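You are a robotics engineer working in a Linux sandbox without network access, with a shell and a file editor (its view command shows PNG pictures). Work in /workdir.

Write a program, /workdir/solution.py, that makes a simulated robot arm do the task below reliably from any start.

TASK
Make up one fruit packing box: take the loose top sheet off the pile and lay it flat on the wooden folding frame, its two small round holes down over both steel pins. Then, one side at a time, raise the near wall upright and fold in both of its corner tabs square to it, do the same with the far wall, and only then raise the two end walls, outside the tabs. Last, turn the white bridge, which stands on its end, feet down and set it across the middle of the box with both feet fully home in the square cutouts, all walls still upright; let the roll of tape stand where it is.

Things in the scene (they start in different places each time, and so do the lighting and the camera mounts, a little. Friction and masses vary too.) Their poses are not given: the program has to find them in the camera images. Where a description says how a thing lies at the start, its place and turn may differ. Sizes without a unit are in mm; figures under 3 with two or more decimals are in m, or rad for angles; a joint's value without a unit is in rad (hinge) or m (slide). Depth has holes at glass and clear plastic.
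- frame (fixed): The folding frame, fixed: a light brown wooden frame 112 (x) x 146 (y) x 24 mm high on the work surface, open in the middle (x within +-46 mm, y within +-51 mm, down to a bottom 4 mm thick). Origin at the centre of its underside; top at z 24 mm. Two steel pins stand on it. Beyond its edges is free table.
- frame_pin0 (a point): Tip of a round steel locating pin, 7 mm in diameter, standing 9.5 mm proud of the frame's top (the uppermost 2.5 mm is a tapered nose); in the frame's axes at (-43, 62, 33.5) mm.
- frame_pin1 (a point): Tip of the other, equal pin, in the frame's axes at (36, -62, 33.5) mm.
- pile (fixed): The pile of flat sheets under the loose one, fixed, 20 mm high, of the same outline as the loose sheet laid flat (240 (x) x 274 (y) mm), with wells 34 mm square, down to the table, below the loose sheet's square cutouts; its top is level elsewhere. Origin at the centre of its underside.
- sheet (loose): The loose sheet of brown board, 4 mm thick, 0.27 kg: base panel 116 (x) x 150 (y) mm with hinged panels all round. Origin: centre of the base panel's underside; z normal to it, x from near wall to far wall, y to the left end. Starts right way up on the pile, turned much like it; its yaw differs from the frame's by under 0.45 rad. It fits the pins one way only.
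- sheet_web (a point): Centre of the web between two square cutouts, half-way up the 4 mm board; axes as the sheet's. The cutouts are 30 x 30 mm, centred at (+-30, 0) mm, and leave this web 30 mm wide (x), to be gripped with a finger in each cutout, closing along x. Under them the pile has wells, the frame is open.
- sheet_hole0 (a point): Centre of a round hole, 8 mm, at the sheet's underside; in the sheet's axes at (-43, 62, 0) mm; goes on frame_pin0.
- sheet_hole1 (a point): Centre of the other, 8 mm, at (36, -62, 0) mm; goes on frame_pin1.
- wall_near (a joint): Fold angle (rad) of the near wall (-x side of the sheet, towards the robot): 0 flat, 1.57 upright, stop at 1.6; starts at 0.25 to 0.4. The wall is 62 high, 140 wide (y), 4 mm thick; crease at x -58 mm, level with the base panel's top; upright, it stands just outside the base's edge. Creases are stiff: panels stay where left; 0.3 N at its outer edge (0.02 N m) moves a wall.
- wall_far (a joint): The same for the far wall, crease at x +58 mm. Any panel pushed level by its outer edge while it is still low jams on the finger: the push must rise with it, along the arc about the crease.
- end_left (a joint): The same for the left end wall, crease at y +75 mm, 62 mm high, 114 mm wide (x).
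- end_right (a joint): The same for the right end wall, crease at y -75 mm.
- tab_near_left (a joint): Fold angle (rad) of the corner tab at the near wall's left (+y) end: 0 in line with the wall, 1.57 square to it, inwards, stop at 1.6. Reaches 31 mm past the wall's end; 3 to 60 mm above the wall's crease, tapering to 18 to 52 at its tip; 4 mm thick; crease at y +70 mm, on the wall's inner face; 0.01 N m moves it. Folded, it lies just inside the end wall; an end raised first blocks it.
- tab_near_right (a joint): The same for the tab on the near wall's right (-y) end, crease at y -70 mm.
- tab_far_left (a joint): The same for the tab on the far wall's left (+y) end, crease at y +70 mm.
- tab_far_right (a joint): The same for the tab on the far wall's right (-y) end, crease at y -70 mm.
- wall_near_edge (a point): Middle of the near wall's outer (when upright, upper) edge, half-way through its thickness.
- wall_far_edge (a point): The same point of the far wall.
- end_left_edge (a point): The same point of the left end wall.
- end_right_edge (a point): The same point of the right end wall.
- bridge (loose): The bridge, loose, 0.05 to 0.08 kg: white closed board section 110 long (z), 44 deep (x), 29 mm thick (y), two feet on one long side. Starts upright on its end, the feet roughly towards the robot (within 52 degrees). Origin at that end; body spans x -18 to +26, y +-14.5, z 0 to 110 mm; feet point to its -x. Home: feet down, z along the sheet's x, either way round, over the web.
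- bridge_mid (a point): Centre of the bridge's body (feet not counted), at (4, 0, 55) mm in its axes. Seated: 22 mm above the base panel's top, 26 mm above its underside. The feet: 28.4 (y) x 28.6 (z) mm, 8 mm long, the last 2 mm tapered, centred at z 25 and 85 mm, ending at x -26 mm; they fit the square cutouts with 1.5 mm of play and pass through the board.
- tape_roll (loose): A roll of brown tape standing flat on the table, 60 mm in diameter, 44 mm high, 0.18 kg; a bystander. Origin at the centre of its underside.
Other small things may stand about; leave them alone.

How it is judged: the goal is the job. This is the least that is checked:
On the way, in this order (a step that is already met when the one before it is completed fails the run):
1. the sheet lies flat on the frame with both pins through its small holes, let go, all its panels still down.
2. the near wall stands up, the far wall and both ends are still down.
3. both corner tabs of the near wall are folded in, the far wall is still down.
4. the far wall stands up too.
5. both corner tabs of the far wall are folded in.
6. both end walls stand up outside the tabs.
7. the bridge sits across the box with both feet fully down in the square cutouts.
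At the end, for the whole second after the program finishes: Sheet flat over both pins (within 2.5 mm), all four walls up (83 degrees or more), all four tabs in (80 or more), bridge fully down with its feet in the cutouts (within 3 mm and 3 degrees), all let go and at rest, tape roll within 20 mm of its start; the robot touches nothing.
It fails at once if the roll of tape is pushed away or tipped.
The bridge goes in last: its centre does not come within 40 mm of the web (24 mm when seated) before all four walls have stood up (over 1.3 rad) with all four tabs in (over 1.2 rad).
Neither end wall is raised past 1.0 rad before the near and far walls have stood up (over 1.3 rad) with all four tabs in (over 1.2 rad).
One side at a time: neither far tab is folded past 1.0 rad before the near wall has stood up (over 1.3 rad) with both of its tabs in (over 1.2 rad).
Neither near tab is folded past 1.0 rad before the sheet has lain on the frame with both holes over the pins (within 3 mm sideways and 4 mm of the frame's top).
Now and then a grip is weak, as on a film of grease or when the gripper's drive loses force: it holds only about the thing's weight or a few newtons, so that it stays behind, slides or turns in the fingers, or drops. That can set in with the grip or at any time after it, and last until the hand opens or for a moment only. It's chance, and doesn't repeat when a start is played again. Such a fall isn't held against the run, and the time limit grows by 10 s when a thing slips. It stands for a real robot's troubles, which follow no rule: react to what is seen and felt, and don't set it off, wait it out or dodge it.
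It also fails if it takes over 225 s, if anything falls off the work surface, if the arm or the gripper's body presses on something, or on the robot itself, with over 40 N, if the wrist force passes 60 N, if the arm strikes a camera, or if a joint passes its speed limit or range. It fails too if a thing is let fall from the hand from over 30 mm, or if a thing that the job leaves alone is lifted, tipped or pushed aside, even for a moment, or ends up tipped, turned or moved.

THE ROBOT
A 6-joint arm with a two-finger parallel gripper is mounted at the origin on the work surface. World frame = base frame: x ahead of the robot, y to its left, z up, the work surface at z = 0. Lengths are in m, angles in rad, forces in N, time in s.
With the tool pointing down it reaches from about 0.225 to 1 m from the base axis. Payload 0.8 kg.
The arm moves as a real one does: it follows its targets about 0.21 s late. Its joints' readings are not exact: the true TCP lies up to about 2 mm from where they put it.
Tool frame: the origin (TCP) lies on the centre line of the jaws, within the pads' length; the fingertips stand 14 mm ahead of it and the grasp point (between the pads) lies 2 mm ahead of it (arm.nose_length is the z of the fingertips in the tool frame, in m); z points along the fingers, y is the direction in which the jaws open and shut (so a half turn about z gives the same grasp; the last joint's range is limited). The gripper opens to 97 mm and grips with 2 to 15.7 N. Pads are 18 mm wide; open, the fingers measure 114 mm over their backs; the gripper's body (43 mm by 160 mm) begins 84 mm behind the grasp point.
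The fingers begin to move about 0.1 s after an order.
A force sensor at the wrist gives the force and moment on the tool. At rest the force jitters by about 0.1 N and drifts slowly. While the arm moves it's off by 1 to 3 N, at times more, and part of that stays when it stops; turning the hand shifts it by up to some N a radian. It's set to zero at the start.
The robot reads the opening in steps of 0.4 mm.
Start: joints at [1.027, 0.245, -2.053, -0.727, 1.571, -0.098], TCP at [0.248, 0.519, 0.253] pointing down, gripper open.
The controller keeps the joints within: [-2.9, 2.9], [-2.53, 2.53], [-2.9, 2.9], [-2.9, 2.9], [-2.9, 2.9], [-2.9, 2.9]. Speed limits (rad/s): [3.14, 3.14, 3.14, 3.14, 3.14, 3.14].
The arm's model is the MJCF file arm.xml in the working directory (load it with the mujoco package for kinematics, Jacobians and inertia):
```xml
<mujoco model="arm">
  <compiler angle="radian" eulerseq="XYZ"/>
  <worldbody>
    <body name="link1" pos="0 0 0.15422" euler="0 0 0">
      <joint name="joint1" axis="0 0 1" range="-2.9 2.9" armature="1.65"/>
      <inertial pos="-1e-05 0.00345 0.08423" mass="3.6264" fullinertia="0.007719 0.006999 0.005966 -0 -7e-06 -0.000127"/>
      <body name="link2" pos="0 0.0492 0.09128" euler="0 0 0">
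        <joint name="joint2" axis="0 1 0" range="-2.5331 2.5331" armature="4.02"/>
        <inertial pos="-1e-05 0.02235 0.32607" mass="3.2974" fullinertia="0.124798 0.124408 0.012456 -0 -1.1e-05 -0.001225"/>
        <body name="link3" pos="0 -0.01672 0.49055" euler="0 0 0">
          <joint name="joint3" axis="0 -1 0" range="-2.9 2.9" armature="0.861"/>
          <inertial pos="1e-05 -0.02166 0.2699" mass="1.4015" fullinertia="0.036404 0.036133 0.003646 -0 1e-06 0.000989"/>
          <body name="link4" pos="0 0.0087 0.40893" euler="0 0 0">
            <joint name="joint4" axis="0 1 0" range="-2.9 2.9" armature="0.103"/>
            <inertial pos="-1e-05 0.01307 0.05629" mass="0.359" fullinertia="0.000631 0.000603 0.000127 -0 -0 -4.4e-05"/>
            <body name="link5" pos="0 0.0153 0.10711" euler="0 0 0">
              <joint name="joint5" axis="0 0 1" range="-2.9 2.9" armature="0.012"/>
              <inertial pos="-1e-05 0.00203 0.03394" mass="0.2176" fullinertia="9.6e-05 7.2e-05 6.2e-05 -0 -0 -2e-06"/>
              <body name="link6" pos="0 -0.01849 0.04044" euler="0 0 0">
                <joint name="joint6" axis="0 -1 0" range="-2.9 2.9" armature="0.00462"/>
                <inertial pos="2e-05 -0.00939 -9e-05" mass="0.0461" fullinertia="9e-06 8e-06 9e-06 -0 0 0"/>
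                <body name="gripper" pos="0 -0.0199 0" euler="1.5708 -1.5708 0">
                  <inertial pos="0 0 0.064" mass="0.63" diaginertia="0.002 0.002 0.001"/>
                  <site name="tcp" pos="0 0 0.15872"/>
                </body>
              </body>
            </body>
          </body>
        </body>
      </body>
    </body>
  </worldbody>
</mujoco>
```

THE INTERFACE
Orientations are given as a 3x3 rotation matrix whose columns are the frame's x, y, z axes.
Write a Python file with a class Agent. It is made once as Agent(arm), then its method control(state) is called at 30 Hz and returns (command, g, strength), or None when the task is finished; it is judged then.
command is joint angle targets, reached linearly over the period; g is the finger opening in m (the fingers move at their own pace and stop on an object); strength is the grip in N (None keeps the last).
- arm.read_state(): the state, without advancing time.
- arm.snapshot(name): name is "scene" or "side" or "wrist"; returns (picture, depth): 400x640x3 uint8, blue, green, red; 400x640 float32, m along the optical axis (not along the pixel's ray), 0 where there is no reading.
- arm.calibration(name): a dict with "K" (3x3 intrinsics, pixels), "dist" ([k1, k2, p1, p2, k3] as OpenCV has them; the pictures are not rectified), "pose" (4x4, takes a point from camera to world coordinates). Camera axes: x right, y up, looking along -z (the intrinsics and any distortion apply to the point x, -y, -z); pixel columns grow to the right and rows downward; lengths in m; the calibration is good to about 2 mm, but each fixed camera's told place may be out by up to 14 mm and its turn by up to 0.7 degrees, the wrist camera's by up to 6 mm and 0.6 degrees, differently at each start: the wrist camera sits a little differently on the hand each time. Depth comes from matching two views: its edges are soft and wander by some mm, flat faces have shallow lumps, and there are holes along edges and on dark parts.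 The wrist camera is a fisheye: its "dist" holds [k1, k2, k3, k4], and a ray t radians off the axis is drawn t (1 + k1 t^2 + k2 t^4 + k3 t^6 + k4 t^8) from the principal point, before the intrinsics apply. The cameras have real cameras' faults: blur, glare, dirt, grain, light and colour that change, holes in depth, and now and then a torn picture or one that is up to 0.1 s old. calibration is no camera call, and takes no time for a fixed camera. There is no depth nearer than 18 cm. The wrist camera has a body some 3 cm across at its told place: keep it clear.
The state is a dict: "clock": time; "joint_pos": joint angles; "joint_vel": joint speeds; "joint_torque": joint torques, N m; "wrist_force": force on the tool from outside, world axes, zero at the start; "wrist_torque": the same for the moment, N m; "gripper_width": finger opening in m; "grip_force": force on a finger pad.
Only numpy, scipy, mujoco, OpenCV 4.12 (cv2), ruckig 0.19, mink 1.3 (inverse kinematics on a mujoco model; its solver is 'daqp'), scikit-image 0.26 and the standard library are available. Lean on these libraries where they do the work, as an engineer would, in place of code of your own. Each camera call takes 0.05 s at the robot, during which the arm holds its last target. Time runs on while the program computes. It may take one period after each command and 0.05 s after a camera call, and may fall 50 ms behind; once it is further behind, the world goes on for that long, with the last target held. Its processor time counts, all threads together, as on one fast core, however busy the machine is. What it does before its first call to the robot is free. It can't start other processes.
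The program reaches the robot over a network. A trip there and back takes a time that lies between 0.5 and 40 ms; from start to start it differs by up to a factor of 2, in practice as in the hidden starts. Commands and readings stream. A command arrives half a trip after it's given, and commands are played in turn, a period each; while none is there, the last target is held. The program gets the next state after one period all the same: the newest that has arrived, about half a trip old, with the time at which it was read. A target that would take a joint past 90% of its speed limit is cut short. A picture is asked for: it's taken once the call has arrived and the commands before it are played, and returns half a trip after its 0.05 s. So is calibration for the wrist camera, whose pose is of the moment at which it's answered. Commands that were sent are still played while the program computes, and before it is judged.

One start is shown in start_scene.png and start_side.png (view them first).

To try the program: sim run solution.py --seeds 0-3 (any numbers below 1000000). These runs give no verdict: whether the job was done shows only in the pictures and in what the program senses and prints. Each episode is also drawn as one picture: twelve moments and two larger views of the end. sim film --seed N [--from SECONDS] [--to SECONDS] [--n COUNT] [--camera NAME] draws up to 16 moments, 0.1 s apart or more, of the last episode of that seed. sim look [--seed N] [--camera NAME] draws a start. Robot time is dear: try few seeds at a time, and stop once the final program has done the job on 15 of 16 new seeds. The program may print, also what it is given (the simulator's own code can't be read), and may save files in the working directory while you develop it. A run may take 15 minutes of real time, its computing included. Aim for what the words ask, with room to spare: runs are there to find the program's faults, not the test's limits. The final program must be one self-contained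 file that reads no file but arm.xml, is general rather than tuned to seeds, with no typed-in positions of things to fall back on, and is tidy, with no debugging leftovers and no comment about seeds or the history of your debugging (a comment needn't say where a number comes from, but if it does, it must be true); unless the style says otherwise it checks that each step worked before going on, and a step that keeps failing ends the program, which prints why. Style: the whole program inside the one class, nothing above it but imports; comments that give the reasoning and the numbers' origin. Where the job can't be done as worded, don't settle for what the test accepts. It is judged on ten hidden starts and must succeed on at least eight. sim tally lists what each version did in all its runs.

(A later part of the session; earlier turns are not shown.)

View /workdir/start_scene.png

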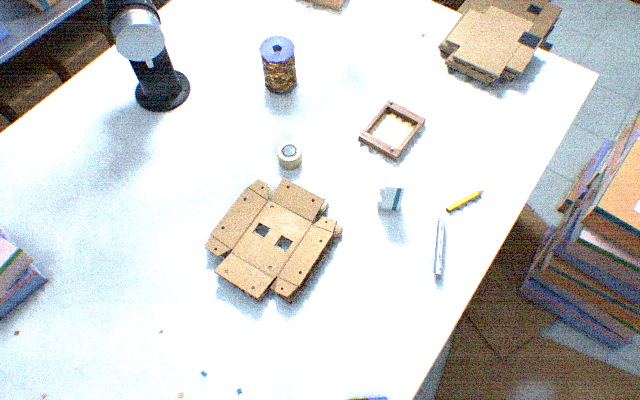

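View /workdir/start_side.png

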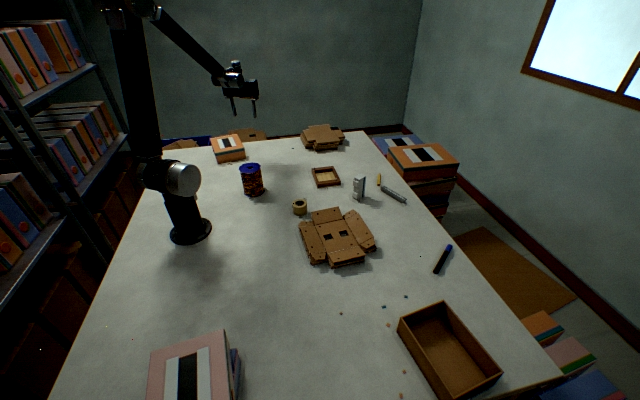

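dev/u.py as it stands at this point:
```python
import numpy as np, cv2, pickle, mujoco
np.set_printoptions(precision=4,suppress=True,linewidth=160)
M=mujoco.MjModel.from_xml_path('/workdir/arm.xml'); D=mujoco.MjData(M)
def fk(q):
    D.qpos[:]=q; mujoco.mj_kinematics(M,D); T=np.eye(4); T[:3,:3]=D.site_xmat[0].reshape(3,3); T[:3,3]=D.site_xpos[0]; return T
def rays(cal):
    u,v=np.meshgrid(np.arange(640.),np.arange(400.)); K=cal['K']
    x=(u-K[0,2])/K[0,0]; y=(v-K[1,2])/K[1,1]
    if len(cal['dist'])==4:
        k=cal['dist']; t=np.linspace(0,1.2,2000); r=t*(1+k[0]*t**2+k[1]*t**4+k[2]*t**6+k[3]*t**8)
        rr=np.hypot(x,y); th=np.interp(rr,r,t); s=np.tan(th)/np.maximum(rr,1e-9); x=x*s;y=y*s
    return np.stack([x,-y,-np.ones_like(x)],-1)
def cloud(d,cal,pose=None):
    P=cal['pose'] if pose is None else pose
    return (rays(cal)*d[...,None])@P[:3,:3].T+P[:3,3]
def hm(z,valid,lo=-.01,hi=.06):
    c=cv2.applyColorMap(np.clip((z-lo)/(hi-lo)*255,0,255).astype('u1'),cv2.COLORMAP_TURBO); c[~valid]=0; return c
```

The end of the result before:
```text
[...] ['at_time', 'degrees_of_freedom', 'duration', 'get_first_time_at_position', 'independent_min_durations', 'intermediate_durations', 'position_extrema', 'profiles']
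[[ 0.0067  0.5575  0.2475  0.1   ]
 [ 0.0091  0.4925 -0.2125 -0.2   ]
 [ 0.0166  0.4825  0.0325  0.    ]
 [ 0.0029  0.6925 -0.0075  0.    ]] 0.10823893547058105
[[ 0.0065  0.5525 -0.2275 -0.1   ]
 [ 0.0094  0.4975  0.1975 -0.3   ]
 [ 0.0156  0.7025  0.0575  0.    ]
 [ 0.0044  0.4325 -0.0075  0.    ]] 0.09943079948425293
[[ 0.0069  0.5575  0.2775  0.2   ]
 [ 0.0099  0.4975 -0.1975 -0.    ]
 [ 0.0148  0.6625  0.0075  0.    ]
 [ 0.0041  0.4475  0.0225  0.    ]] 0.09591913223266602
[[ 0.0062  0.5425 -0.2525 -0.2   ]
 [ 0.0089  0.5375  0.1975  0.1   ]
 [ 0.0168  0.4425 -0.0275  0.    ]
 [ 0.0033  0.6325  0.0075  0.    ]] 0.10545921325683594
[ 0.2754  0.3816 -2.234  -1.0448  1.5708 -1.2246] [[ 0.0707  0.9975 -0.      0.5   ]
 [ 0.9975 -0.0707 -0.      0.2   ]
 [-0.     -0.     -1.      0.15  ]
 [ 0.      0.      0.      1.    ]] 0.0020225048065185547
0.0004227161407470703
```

```bash
cd /workdir; cat > dev/probe1_tail.py <<'E'

    def job(self):
        import pickle, os
        out={'views':[],'log':[]}
        fr, sh, br, tp = out['survey'] = self.survey()
        def look(tag,T):
            yield from self.swing(self.solve(T))
            for i in range(24):
                out['log'].append((self.q.copy(),dict(self.state))); yield
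            out['views'].append(dict(tag=tag,T=T,q=self.state['joint_pos'],qc=self.q.copy(),shots=[self.arm.snapshot('wrist') for _ in range(3)],cal=self.arm.calibration('wrist')))
        h=np.pi/2
        yield from look('f',self.down([fr[1],fr[2],.24],fr[3]))
        for a in (-h,0,h):
            yield from look('f',self.down([fr[1],fr[2],.16],fr[3]+a))
        for a in (h,0,-h):
            yield from look('fl',self.down([fr[1]-.03*np.cos(fr[3]+a),fr[2]-.03*np.sin(fr[3]+a),.08],fr[3]+a))
        yield from look('f',self.down([fr[1],fr[2],.2],fr[3]-h))
        for a in (-h,0,h):
            yield from look('b',self.down([br[1]-.03*np.cos(a),br[2]-.03*np.sin(a),.2],a))
        for a in (h,0,-h):
            yield from look('s',self.down([sh[1],sh[2],.17],sh[3]+a))
        yield from look('sl',self.down([sh[1],sh[2],.08],sh[3]-h))
        self.opening=.04
        yield from look('sl',self.down([sh[1],sh[2],.06],sh[3]-h))
        pickle.dump(out,open(f'dev/data/p1_{int(fr[1]*1e4)}_{int(sh[1]*1e4)}.pkl','wb'))
        print(np.array(out['survey']))
E
cat dev/core.py dev/probe1_tail.py > dev/probe1.py; time sim run dev/probe1.py --seeds 0-2; ls dev/data pics
```

```text
seed 0: stopped at 35.32 s: the program stopped with an error, or used up its computing time (35.32 s, 0.09 s of it while the program computed)
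  peaks (forces smoothed over 0.04 s; joint_speed as a share of its limit): {'wrist_N': 1.19, 'joint_speed': 0.68}
  printed:
    Traceback (most recent call last):
      File "/workdir/dev/probe1.py", line 29, in control
        next(self.steps)
        ~~~~^^^^^^^^^^^^
      File "/workdir/dev/probe1.py", line 154, in job
        pickle.dump(out,open(f'dev/data/p1_{int(fr[1]*1e4)}_{int(sh[1]*1e4)}.pkl','wb'))
        ~~~~~~~~~~~^^^^^^^^^^^^^^^^^^^^^^^^^^^^^^^^^^^^^^^^^^^^^^^^^^^^^^^^^^^^^^^^^^^^^
    OSError: [Errno 27] File too large
seed 1: stopped at 35.33 s: the program stopped with an error, or used up its computing time (35.33 s, 0.07 s of it while the program computed)
  peaks (forces smoothed over 0.04 s; joint_speed as a share of its limit): {'wrist_N': 1.1, 'joint_speed': 0.68}
  printed:
    Traceback (most recent call last):
      File "/workdir/dev/probe1.py", line 29, in control
        next(self.steps)
        ~~~~^^^^^^^^^^^^
      File "/workdir/dev/probe1.py", line 154, in job
        pickle.dump(out,open(f'dev/data/p1_{int(fr[1]*1e4)}_{int(sh[1]*1e4)}.pkl','wb'))
        ~~~~~~~~~~~^^^^^^^^^^^^^^^^^^^^^^^^^^^^^^^^^^^^^^^^^^^^^^^^^^^^^^^^^^^^^^^^^^^^^
    OSError: [Errno 27] File too large
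seed 2: stopped at 35.41 s: the program stopped with an error, or used up its computing time (35.41 s, 0.09 s of it while the program computed)
  peaks (forces smoothed over 0.04 s; joint_speed as a share of its limit): {'wrist_N': 1.08, 'joint_speed': 0.68}
  printed:
    Traceback (most recent call last):
      File "/workdir/dev/probe1.py", line 29, in control
        next(self.steps)
        ~~~~^^^^^^^^^^^^
      File "/workdir/dev/probe1.py", line 154, in job
        pickle.dump(out,open(f'dev/data/p1_{int(fr[1]*1e4)}_{int(sh[1]*1e4)}.pkl','wb'))
        ~~~~~~~~~~~^^^^^^^^^^^^^^^^^^^^^^^^^^^^^^^^^^^^^^^^^^^^^^^^^^^^^^^^^^^^^^^^^^^^^
    OSError: [Errno 27] File too large
seed 0 drawn, picture: /workdir/pics/film_7_0.png
seed 1 drawn, picture: /workdir/pics/film_7_1.png
seed 2 drawn, picture: /workdir/pics/film_7_2.png
3 run
dev/data:
p0_0.pkl
p0_1.pkl
p0_2.pkl
p0_3.pkl
p1_5425_5375.pkl
p1_5525_4975.pkl
p1_5575_4975.pkl

pics:
film_7_0.png
film_7_1.png
film_7_2.png
look_1.png
look_2.png
look_3.png
look_4.png

real	0m35.229s
user	0m0.022s
sys	0m0.004s
```

```bash
cd /workdir/dev; ls -la data; cat > salv.py <<'E'
import pickle,glob
for k,f in enumerate(sorted(glob.glob('data/p1_*'))):
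    u=pickle._Unpickler(open(f,'rb'))
    try: u.load()
    except Exception as e: print(repr(e))
    v=[x for x in u.memo.values() if isinstance(x,dict) and 'cal' in x and 'shots' in x]
    print(f,len(v),[x['tag'] for x in v])
    pickle.dump(v,open(f'data/v{k}.pkl','wb'))
E
python salv.py; cat > c.py <<'E'
from u import *
import sys
for k in range(3):
    v=pickle.load(open(f'data/v{k}.pkl','rb'))
    ims=[x['shots'][0][0] for x in v][:12]
    while len(ims)<12: ims.append(ims[0]*0)
    cv2.imwrite(f'a{k}.png',np.vstack([np.hstack(ims[i:i+3]) for i in range(0,12,3)]))
    for x in v: print(x['tag'],(x['q']-x['qc'])*1e3,(fk(x['q'])-x['T'])[:3,3]*1e3,(np.linalg.inv(fk(x['q']))@x['cal']['pose'])[:3,3]*1e3)
E
python c.py
```

View /workdir/dev/a0.png

View /workdir/pics/film_7_1.png

```text
total 259640
drwxr-xr-x 2 agent agent     4096 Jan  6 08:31 .
drwxr-xr-x 3 agent agent     4096 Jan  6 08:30 ..
-rw-r--r-- 1 agent agent 16130645 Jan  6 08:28 p0_0.pkl
-rw-r--r-- 1 agent agent 16130645 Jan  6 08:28 p0_1.pkl
-rw-r--r-- 1 agent agent 16130645 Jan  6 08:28 p0_2.pkl
-rw-r--r-- 1 agent agent 16130645 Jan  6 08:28 p0_3.pkl
-rw-r--r-- 1 agent agent 67108864 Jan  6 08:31 p1_5425_5375.pkl
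-rw-r--r-- 1 agent agent 67108864 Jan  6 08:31 p1_5525_4975.pkl
-rw-r--r-- 1 agent agent 67108864 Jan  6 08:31 p1_5575_4975.pkl
EOFError()
data/p1_5425_5375.pkl 12 ['f', 'f', 'f', 'f', 'fl', 'fl', 'fl', 'f', 'b', 'b', 'b', 's']
EOFError()
data/p1_5525_4975.pkl 12 ['f', 'f', 'f', 'f', 'fl', 'fl', 'fl', 'f', 'b', 'b', 'b', 's']
EOFError()
data/p1_5575_4975.pkl 12 ['f', 'f', 'f', 'f', 'fl', 'fl', 'fl', 'f', 'b', 'b', 'b', 's']
f [ 0.2622 -0.0599 -0.0849  0.0704  0.0155  0.0345] [ 0.0213  0.1721 -0.0128] [  71.8615  -15.4191 -137.8615]
f [ 0.0064 -0.0352  0.2886 -0.0045  0.002  -0.127 ] [ 0.1369 -0.0753  0.1332] [  71.8499  -15.4991 -137.7622]
f [-0.0006 -0.0061 -0.0078 -0.0174  0.016   0.1425] [0.0012 0.0025 0.0031] [  71.8678  -15.5788 -137.8618]
f [-0.0186 -0.0083  0.0005 -0.0047  0.0185 -0.0008] [-0.0012 -0.0079  0.0058] [  71.8673  -15.5754 -137.8591]
fl [ 0.0635 -0.1792  0.1462 -0.0244 -0.0171 -0.0259] [ 0.1144 -0.0328  0.1588] [  71.8406  -15.5953 -137.7757]
fl [ 0.0782  0.1506 -0.0174  0.0147 -0.0017 -0.1242] [-0.0132  0.0595 -0.0927] [  71.8819  -15.6061 -137.9453]
fl [-0.0296 -0.1422 -0.2602 -0.1981  0.0097  0.0032] [-0.0819  0.0253  0.0315] [  71.8669  -15.6503 -137.8261]
f [-0.0501  0.2868 -0.0877 -0.0048 -0.001   0.0935] [-0.0613  0.0011 -0.2069] [  71.8821  -15.5758 -138.0287]
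b [-0.201   0.139   0.2048  0.0744 -0.0172 -0.0676] [ 0.0875 -0.1031  0.0061] [  71.7689  -15.5266 -137.8596]
b [-0.0688  0.003   0.0089  0.009  -0.0108  0.1576] [ 0.0005 -0.031   0.0008] [  71.8593  -15.5545 -137.86  ]
b [ 0.0183 -0.1165 -0.303  -0.1998  0.0047  0.0062] [-0.1115  0.0385 -0.0347] [  71.836   -15.495  -137.8832]
s [-0.2223 -0.0958 -0.0536 -0.0279 -0.0127 -0.0228] [ 0.0293 -0.1258  0.0381] [  71.9799  -15.6065 -137.8318]
f [ 0.2443 -0.0264 -0.0864  0.0819  0.02    0.0324] [ 0.0071  0.165  -0.0351] [  71.8471  -15.4439 -137.8939]
f [ 0.0002 -0.0521  0.3052 -0.0015  0.03   -0.1437] [ 0.1499 -0.0722  0.149 ] [  71.835   -15.5061 -137.7512]
f [-0.0291 -0.0029  0.0137  0.0076  0.0178  0.1233] [ 0.0003 -0.0158  0.0059] [  71.8592  -15.6113 -137.8665]
f [ 0.0047 -0.0143  0.0286 -0.0007 -0.0073  0.0139] [ 0.015  -0.0064  0.0196] [  71.853   -15.6008 -137.8553]
fl [ 0.0659 -0.2002 -0.0733 -0.0095 -0.0302 -0.009 ] [0.0083 0.0344 0.0987] [  71.8292  -15.5986 -137.7828]
fl [ 0.0772  0.1566  0.0037  0.0147  0.0254 -0.1164] [-0.0036  0.0577 -0.0897] [  71.8721  -15.6206 -137.9514]
fl [ 0.0032 -0.1471 -0.2823 -0.2095  0.0204  0.0092] [-0.0844  0.046   0.0293] [  71.8869  -15.6626 -137.8366]
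f [-0.0847  0.2623 -0.1138  0.0048  0.0156  0.1255] [-0.0799 -0.0113 -0.2044] [  71.8619  -15.6084 -138.0333]
b [-0.2212 -0.1095 -0.0245  0.0033  0.0119 -0.0507] [ 0.0121 -0.1533  0.0656] [  71.7069  -15.5999 -137.8122]
b [-0.0917  0.1873  0.3527  0.2287  0.0132  0.1699] [ 0.1206 -0.059  -0.0034] [  71.7626  -15.5709 -137.8817]
b [ 0.0208 -0.1336 -0.2643 -0.2093  0.0217 -0.0111] [-0.077   0.022   0.0047] [  71.8432  -15.5251 -137.8555]
s [-0.0977  0.1381  0.2521  0.1155  0.015  -0.0647] [ 0.1173 -0.0181  0.0033] [  71.8638  -15.6989 -137.8705]
f [ 0.2873 -0.0389 -0.107  -0.0435  0.0062 -0.0202] [-0.1186  0.1463 -0.0181] [  71.9447  -15.4023 -137.8821]
f [-0.0244 -0.0547  0.3343  0.2053 -0.0309 -0.0098] [0.1382 0.031  0.1361] [  71.8696  -15.4929 -137.7495]
f [-0.0267  0.0035  0.0226  0.025   0.0023  0.1444] [ 0.0134 -0.0121  0.0031] [  71.8547  -15.6029 -137.8618]
f [-0.0187 -0.0033 -0.0012  0.0171  0.0094  0.0077] [ 0.0011 -0.0101 -0.001 ] [  71.8693  -15.5841 -137.8657]
fl [ 0.0772 -0.2056  0.0447 -0.0379 -0.024   0.0129] [0.0456 0.0602 0.1463] [  71.8229  -15.5919 -137.7451]
fl [ 0.058   0.1365  0.1735 -0.0387  0.0261 -0.1342] [ 0.0604  0.0665 -0.0204] [  71.855   -15.6204 -137.9371]
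fl [-0.0297 -0.1772 -0.3534 -0.2283  0.0081 -0.0212] [-0.1044 -0.0651  0.0261] [  71.8243  -15.6806 -137.835 ]
f [-0.0477  0.3072 -0.065   0.0015  0.0009  0.128 ] [-0.0302 -0.0433 -0.2184] [  71.8783  -15.5849 -138.0463]
b [ 0.351  -0.0878 -0.0262  0.0331  0.007  -0.0134] [-0.0284  0.2343  0.0416] [  72.0856  -15.5897 -137.8299]
b [0.0192 0.1396 0.3053 0.2303 0.0058 0.005 ] [0.0984 0.0056 0.0092] [  71.7776  -15.5787 -137.8652]
b [ 0.0116 -0.165  -0.3652 -0.2642 -0.0315  0.0148] [-0.1167  0.0154 -0.0126] [  71.8495  -15.4838 -137.872 ]
s [ 0.2712  0.1265  0.2024  0.0798 -0.0034 -0.0121] [ 0.1274  0.0954 -0.0038] [  71.7763  -15.6744 -137.873 ]
```

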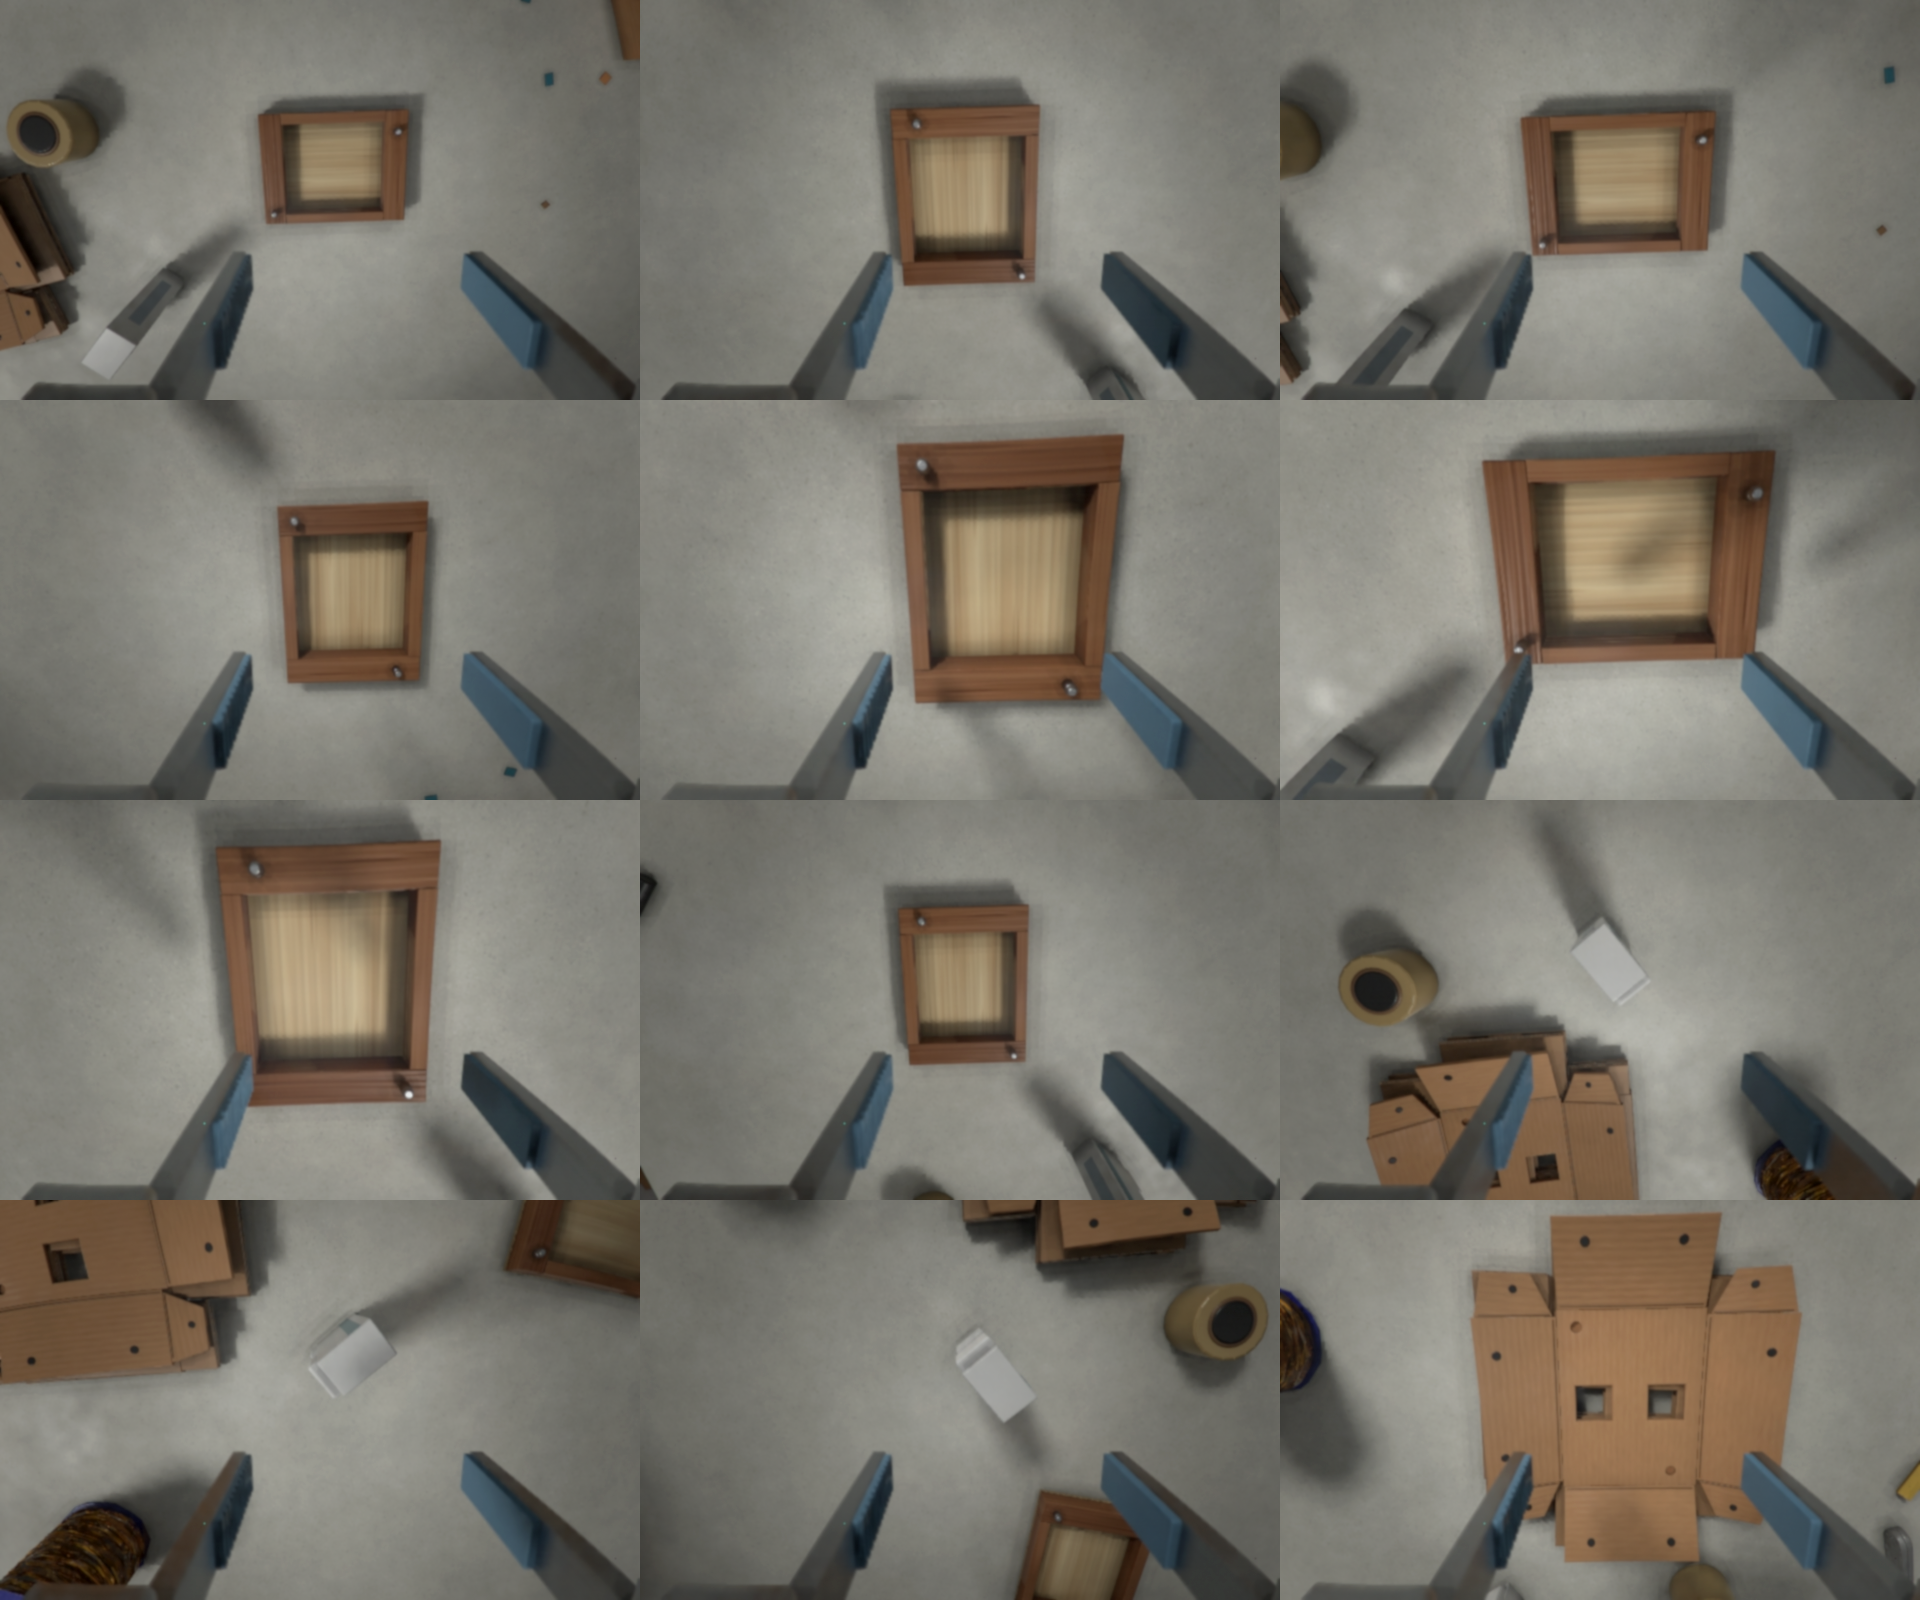

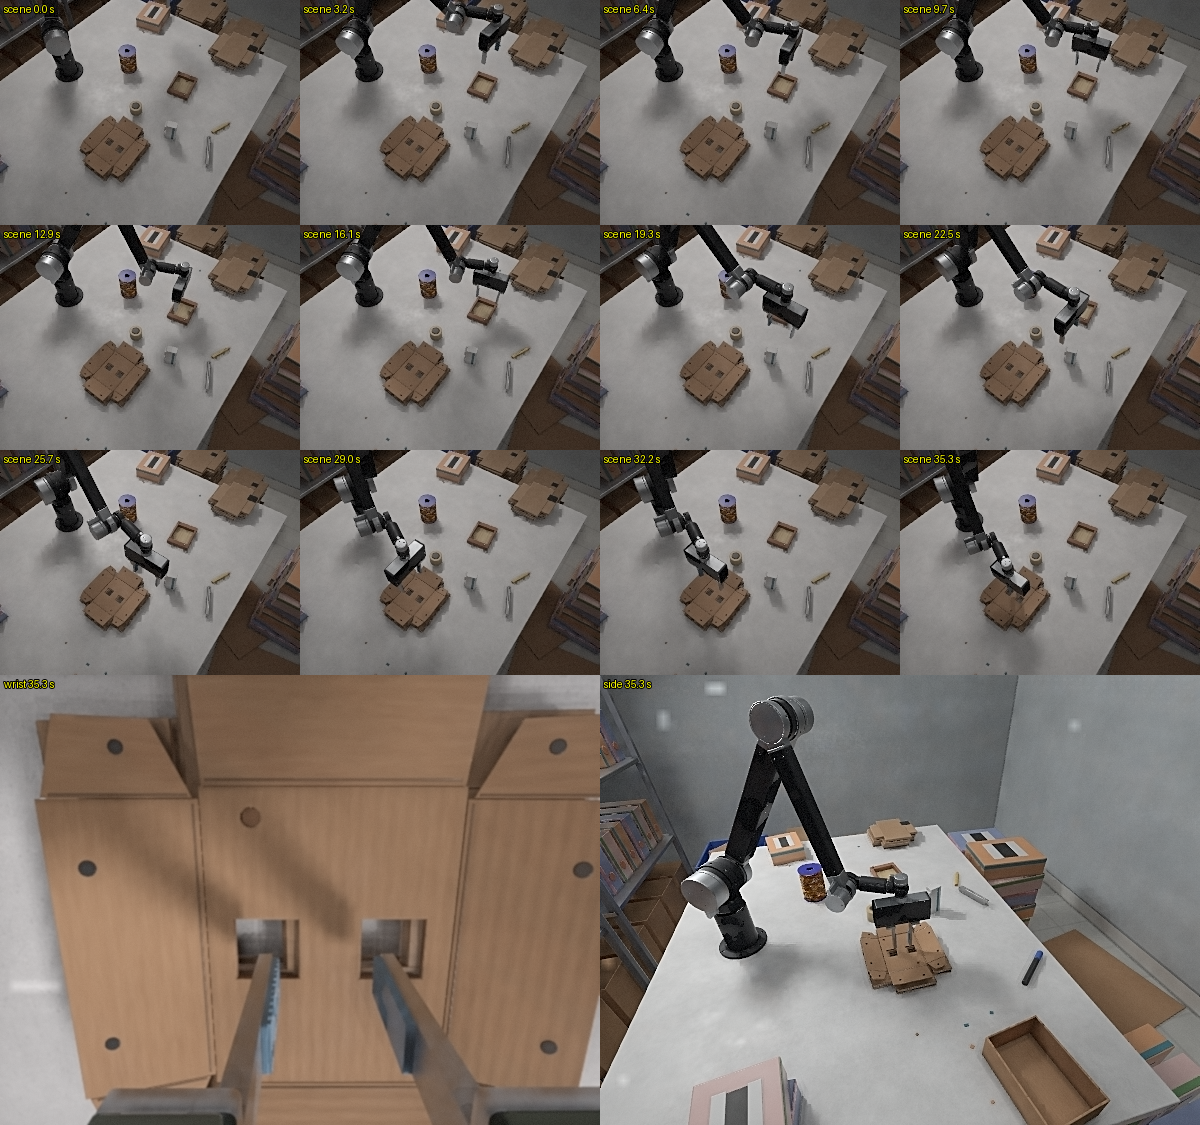

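View /workdir/dev/a2.png

```bash
cd /workdir/dev; cat > c.py <<'E'
from u import *
rows=[]
for k in range(3):
    v=pickle.load(open(f'data/v{k}.pkl','rb'))
    print([[int(s[0].mean()) for s in x['shots']] for x in v])
    r=[]
    for i,lo,hi in ((4,-.005,.04),(9,0,.12),(11,0,.06)):
        d=v[i]['shots'][0][1]; r.append(hm(cloud(d,v[i]['cal'])[...,2],d>0,lo,hi))
    rows.append(np.hstack(r))
    for x in v[:8]:
        d=x['shots'][0][1]; P=cloud(d,x['cal'])[d>0]; P=P[abs(P[:,2]-np.median(P[:,2]))<.004]; c=P.mean(0); A=np.c_[P[:,:2]-c[:2],np.ones(len(P))]; s=np.linalg.lstsq(A,P[:,2],rcond=None)[0]; print(s*1e3,np.std(A@s-P[:,2])*1e3)
rows.append(np.hstack([pickle.load(open(f'data/v{k}.pkl','rb'))[11]['shots'][0][0] for k in range(3)]))
cv2.imwrite('a.png',np.vstack(rows))
E
python c.py
```

View /workdir/dev/a.png

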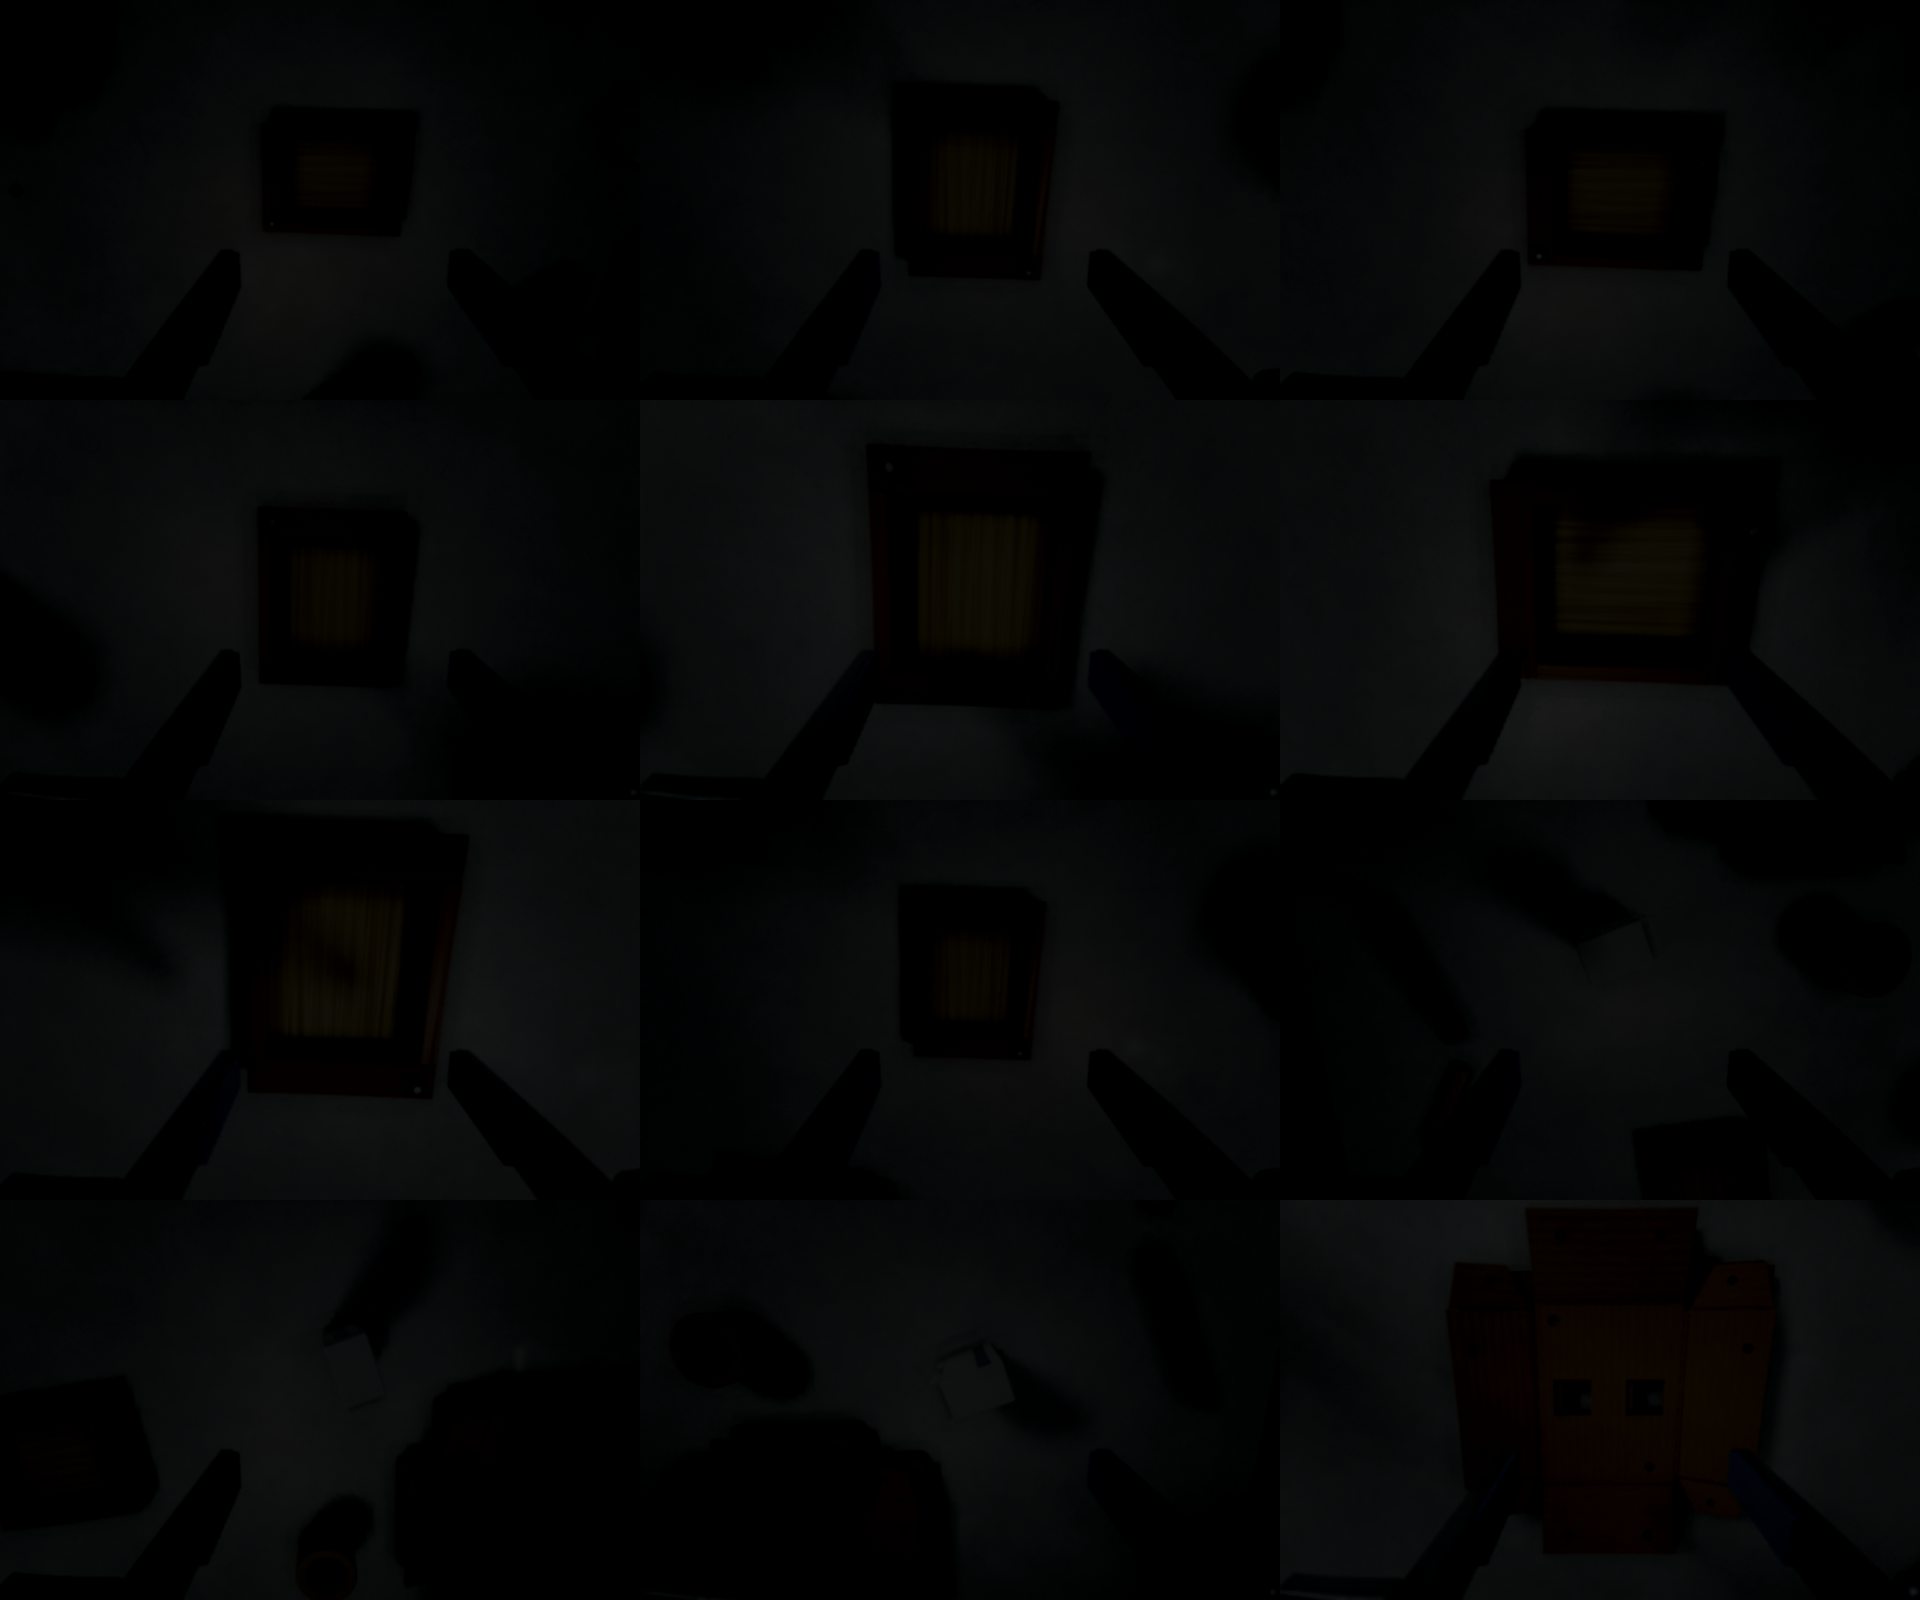

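```text
[[108, 110, 109], [116, 117, 117], [115, 114, 115], [115, 114, 114], [122, 122, 122], [123, 124, 124], [120, 118, 119], [114, 114, 114], [113, 112, 112], [106, 105, 105], [102, 102, 101], [114, 113, 114]]
[ 0.8351  8.9257 -0.8999] 1.0215339794105236
[ 9.1323  1.4381 -0.5345] 1.0361633816238787
[ 0.5802  9.1521 -0.4447] 1.078922053077788
[-7.3473  0.3711 -0.432 ] 1.0572487561391217
[-6.3023  1.5716  0.0755] 1.3912504696813055
[2.7319 8.1004 0.2418] 1.4305729719529061
[8.8043 0.1727 0.0769] 1.3711889352572846
[ 9.3977  1.1242 -0.4039] 1.0045926420725335
[[96, 96, 96], [104, 103, 104], [99, 99, 99], [101, 101, 101], [110, 110, 109], [110, 110, 110], [106, 106, 106], [102, 102, 102], [89, 89, 90], [99, 99, 99], [94, 94, 94], [109, 108, 110]]
[ 0.6086 -3.5888 -1.2311] 1.0166504366497355
[-4.0178  1.3065 -1.5674] 0.9629818406752154
[ 0.2412 -3.7102 -1.3939] 0.9971381261085099
[ 5.654   0.2678 -1.5326] 0.9357117511292505
[ 5.9143  0.1754 -1.5608] 1.1412538899847295
[ 1.3234 -4.5743 -1.3371] 1.187727198550093
[-4.3472 -0.6493 -1.422 ] 1.2200545753728684
[-3.5528  1.019  -1.2896] 0.9519808033358775
[[4, 4, 4], [5, 5, 5], [5, 5, 5], [5, 5, 5], [7, 8, 7], [8, 8, 8], [7, 7, 7], [5, 5, 4], [3, 3, 4], [5, 5, 5], [4, 4, 4], [7, 7, 7]]
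[-3.1153  2.8928  1.4222] 1.0193569749489417
[1.5548 4.2534 0.9781] 0.9813265562810052
[-3.2535  2.9389  1.0788] 0.9902204193908335
[-1.7794 -1.9004  1.0478] 0.9708160202071271
[-1.8694 -1.1369  0.8222] 1.2401597474135286
[-2.3424  2.6676  0.9858] 1.2516581385996663
[1.4072 2.6448 0.9077] 1.2799681645703833
[1.8916 4.2711 1.4055] 0.9870222268597217
```

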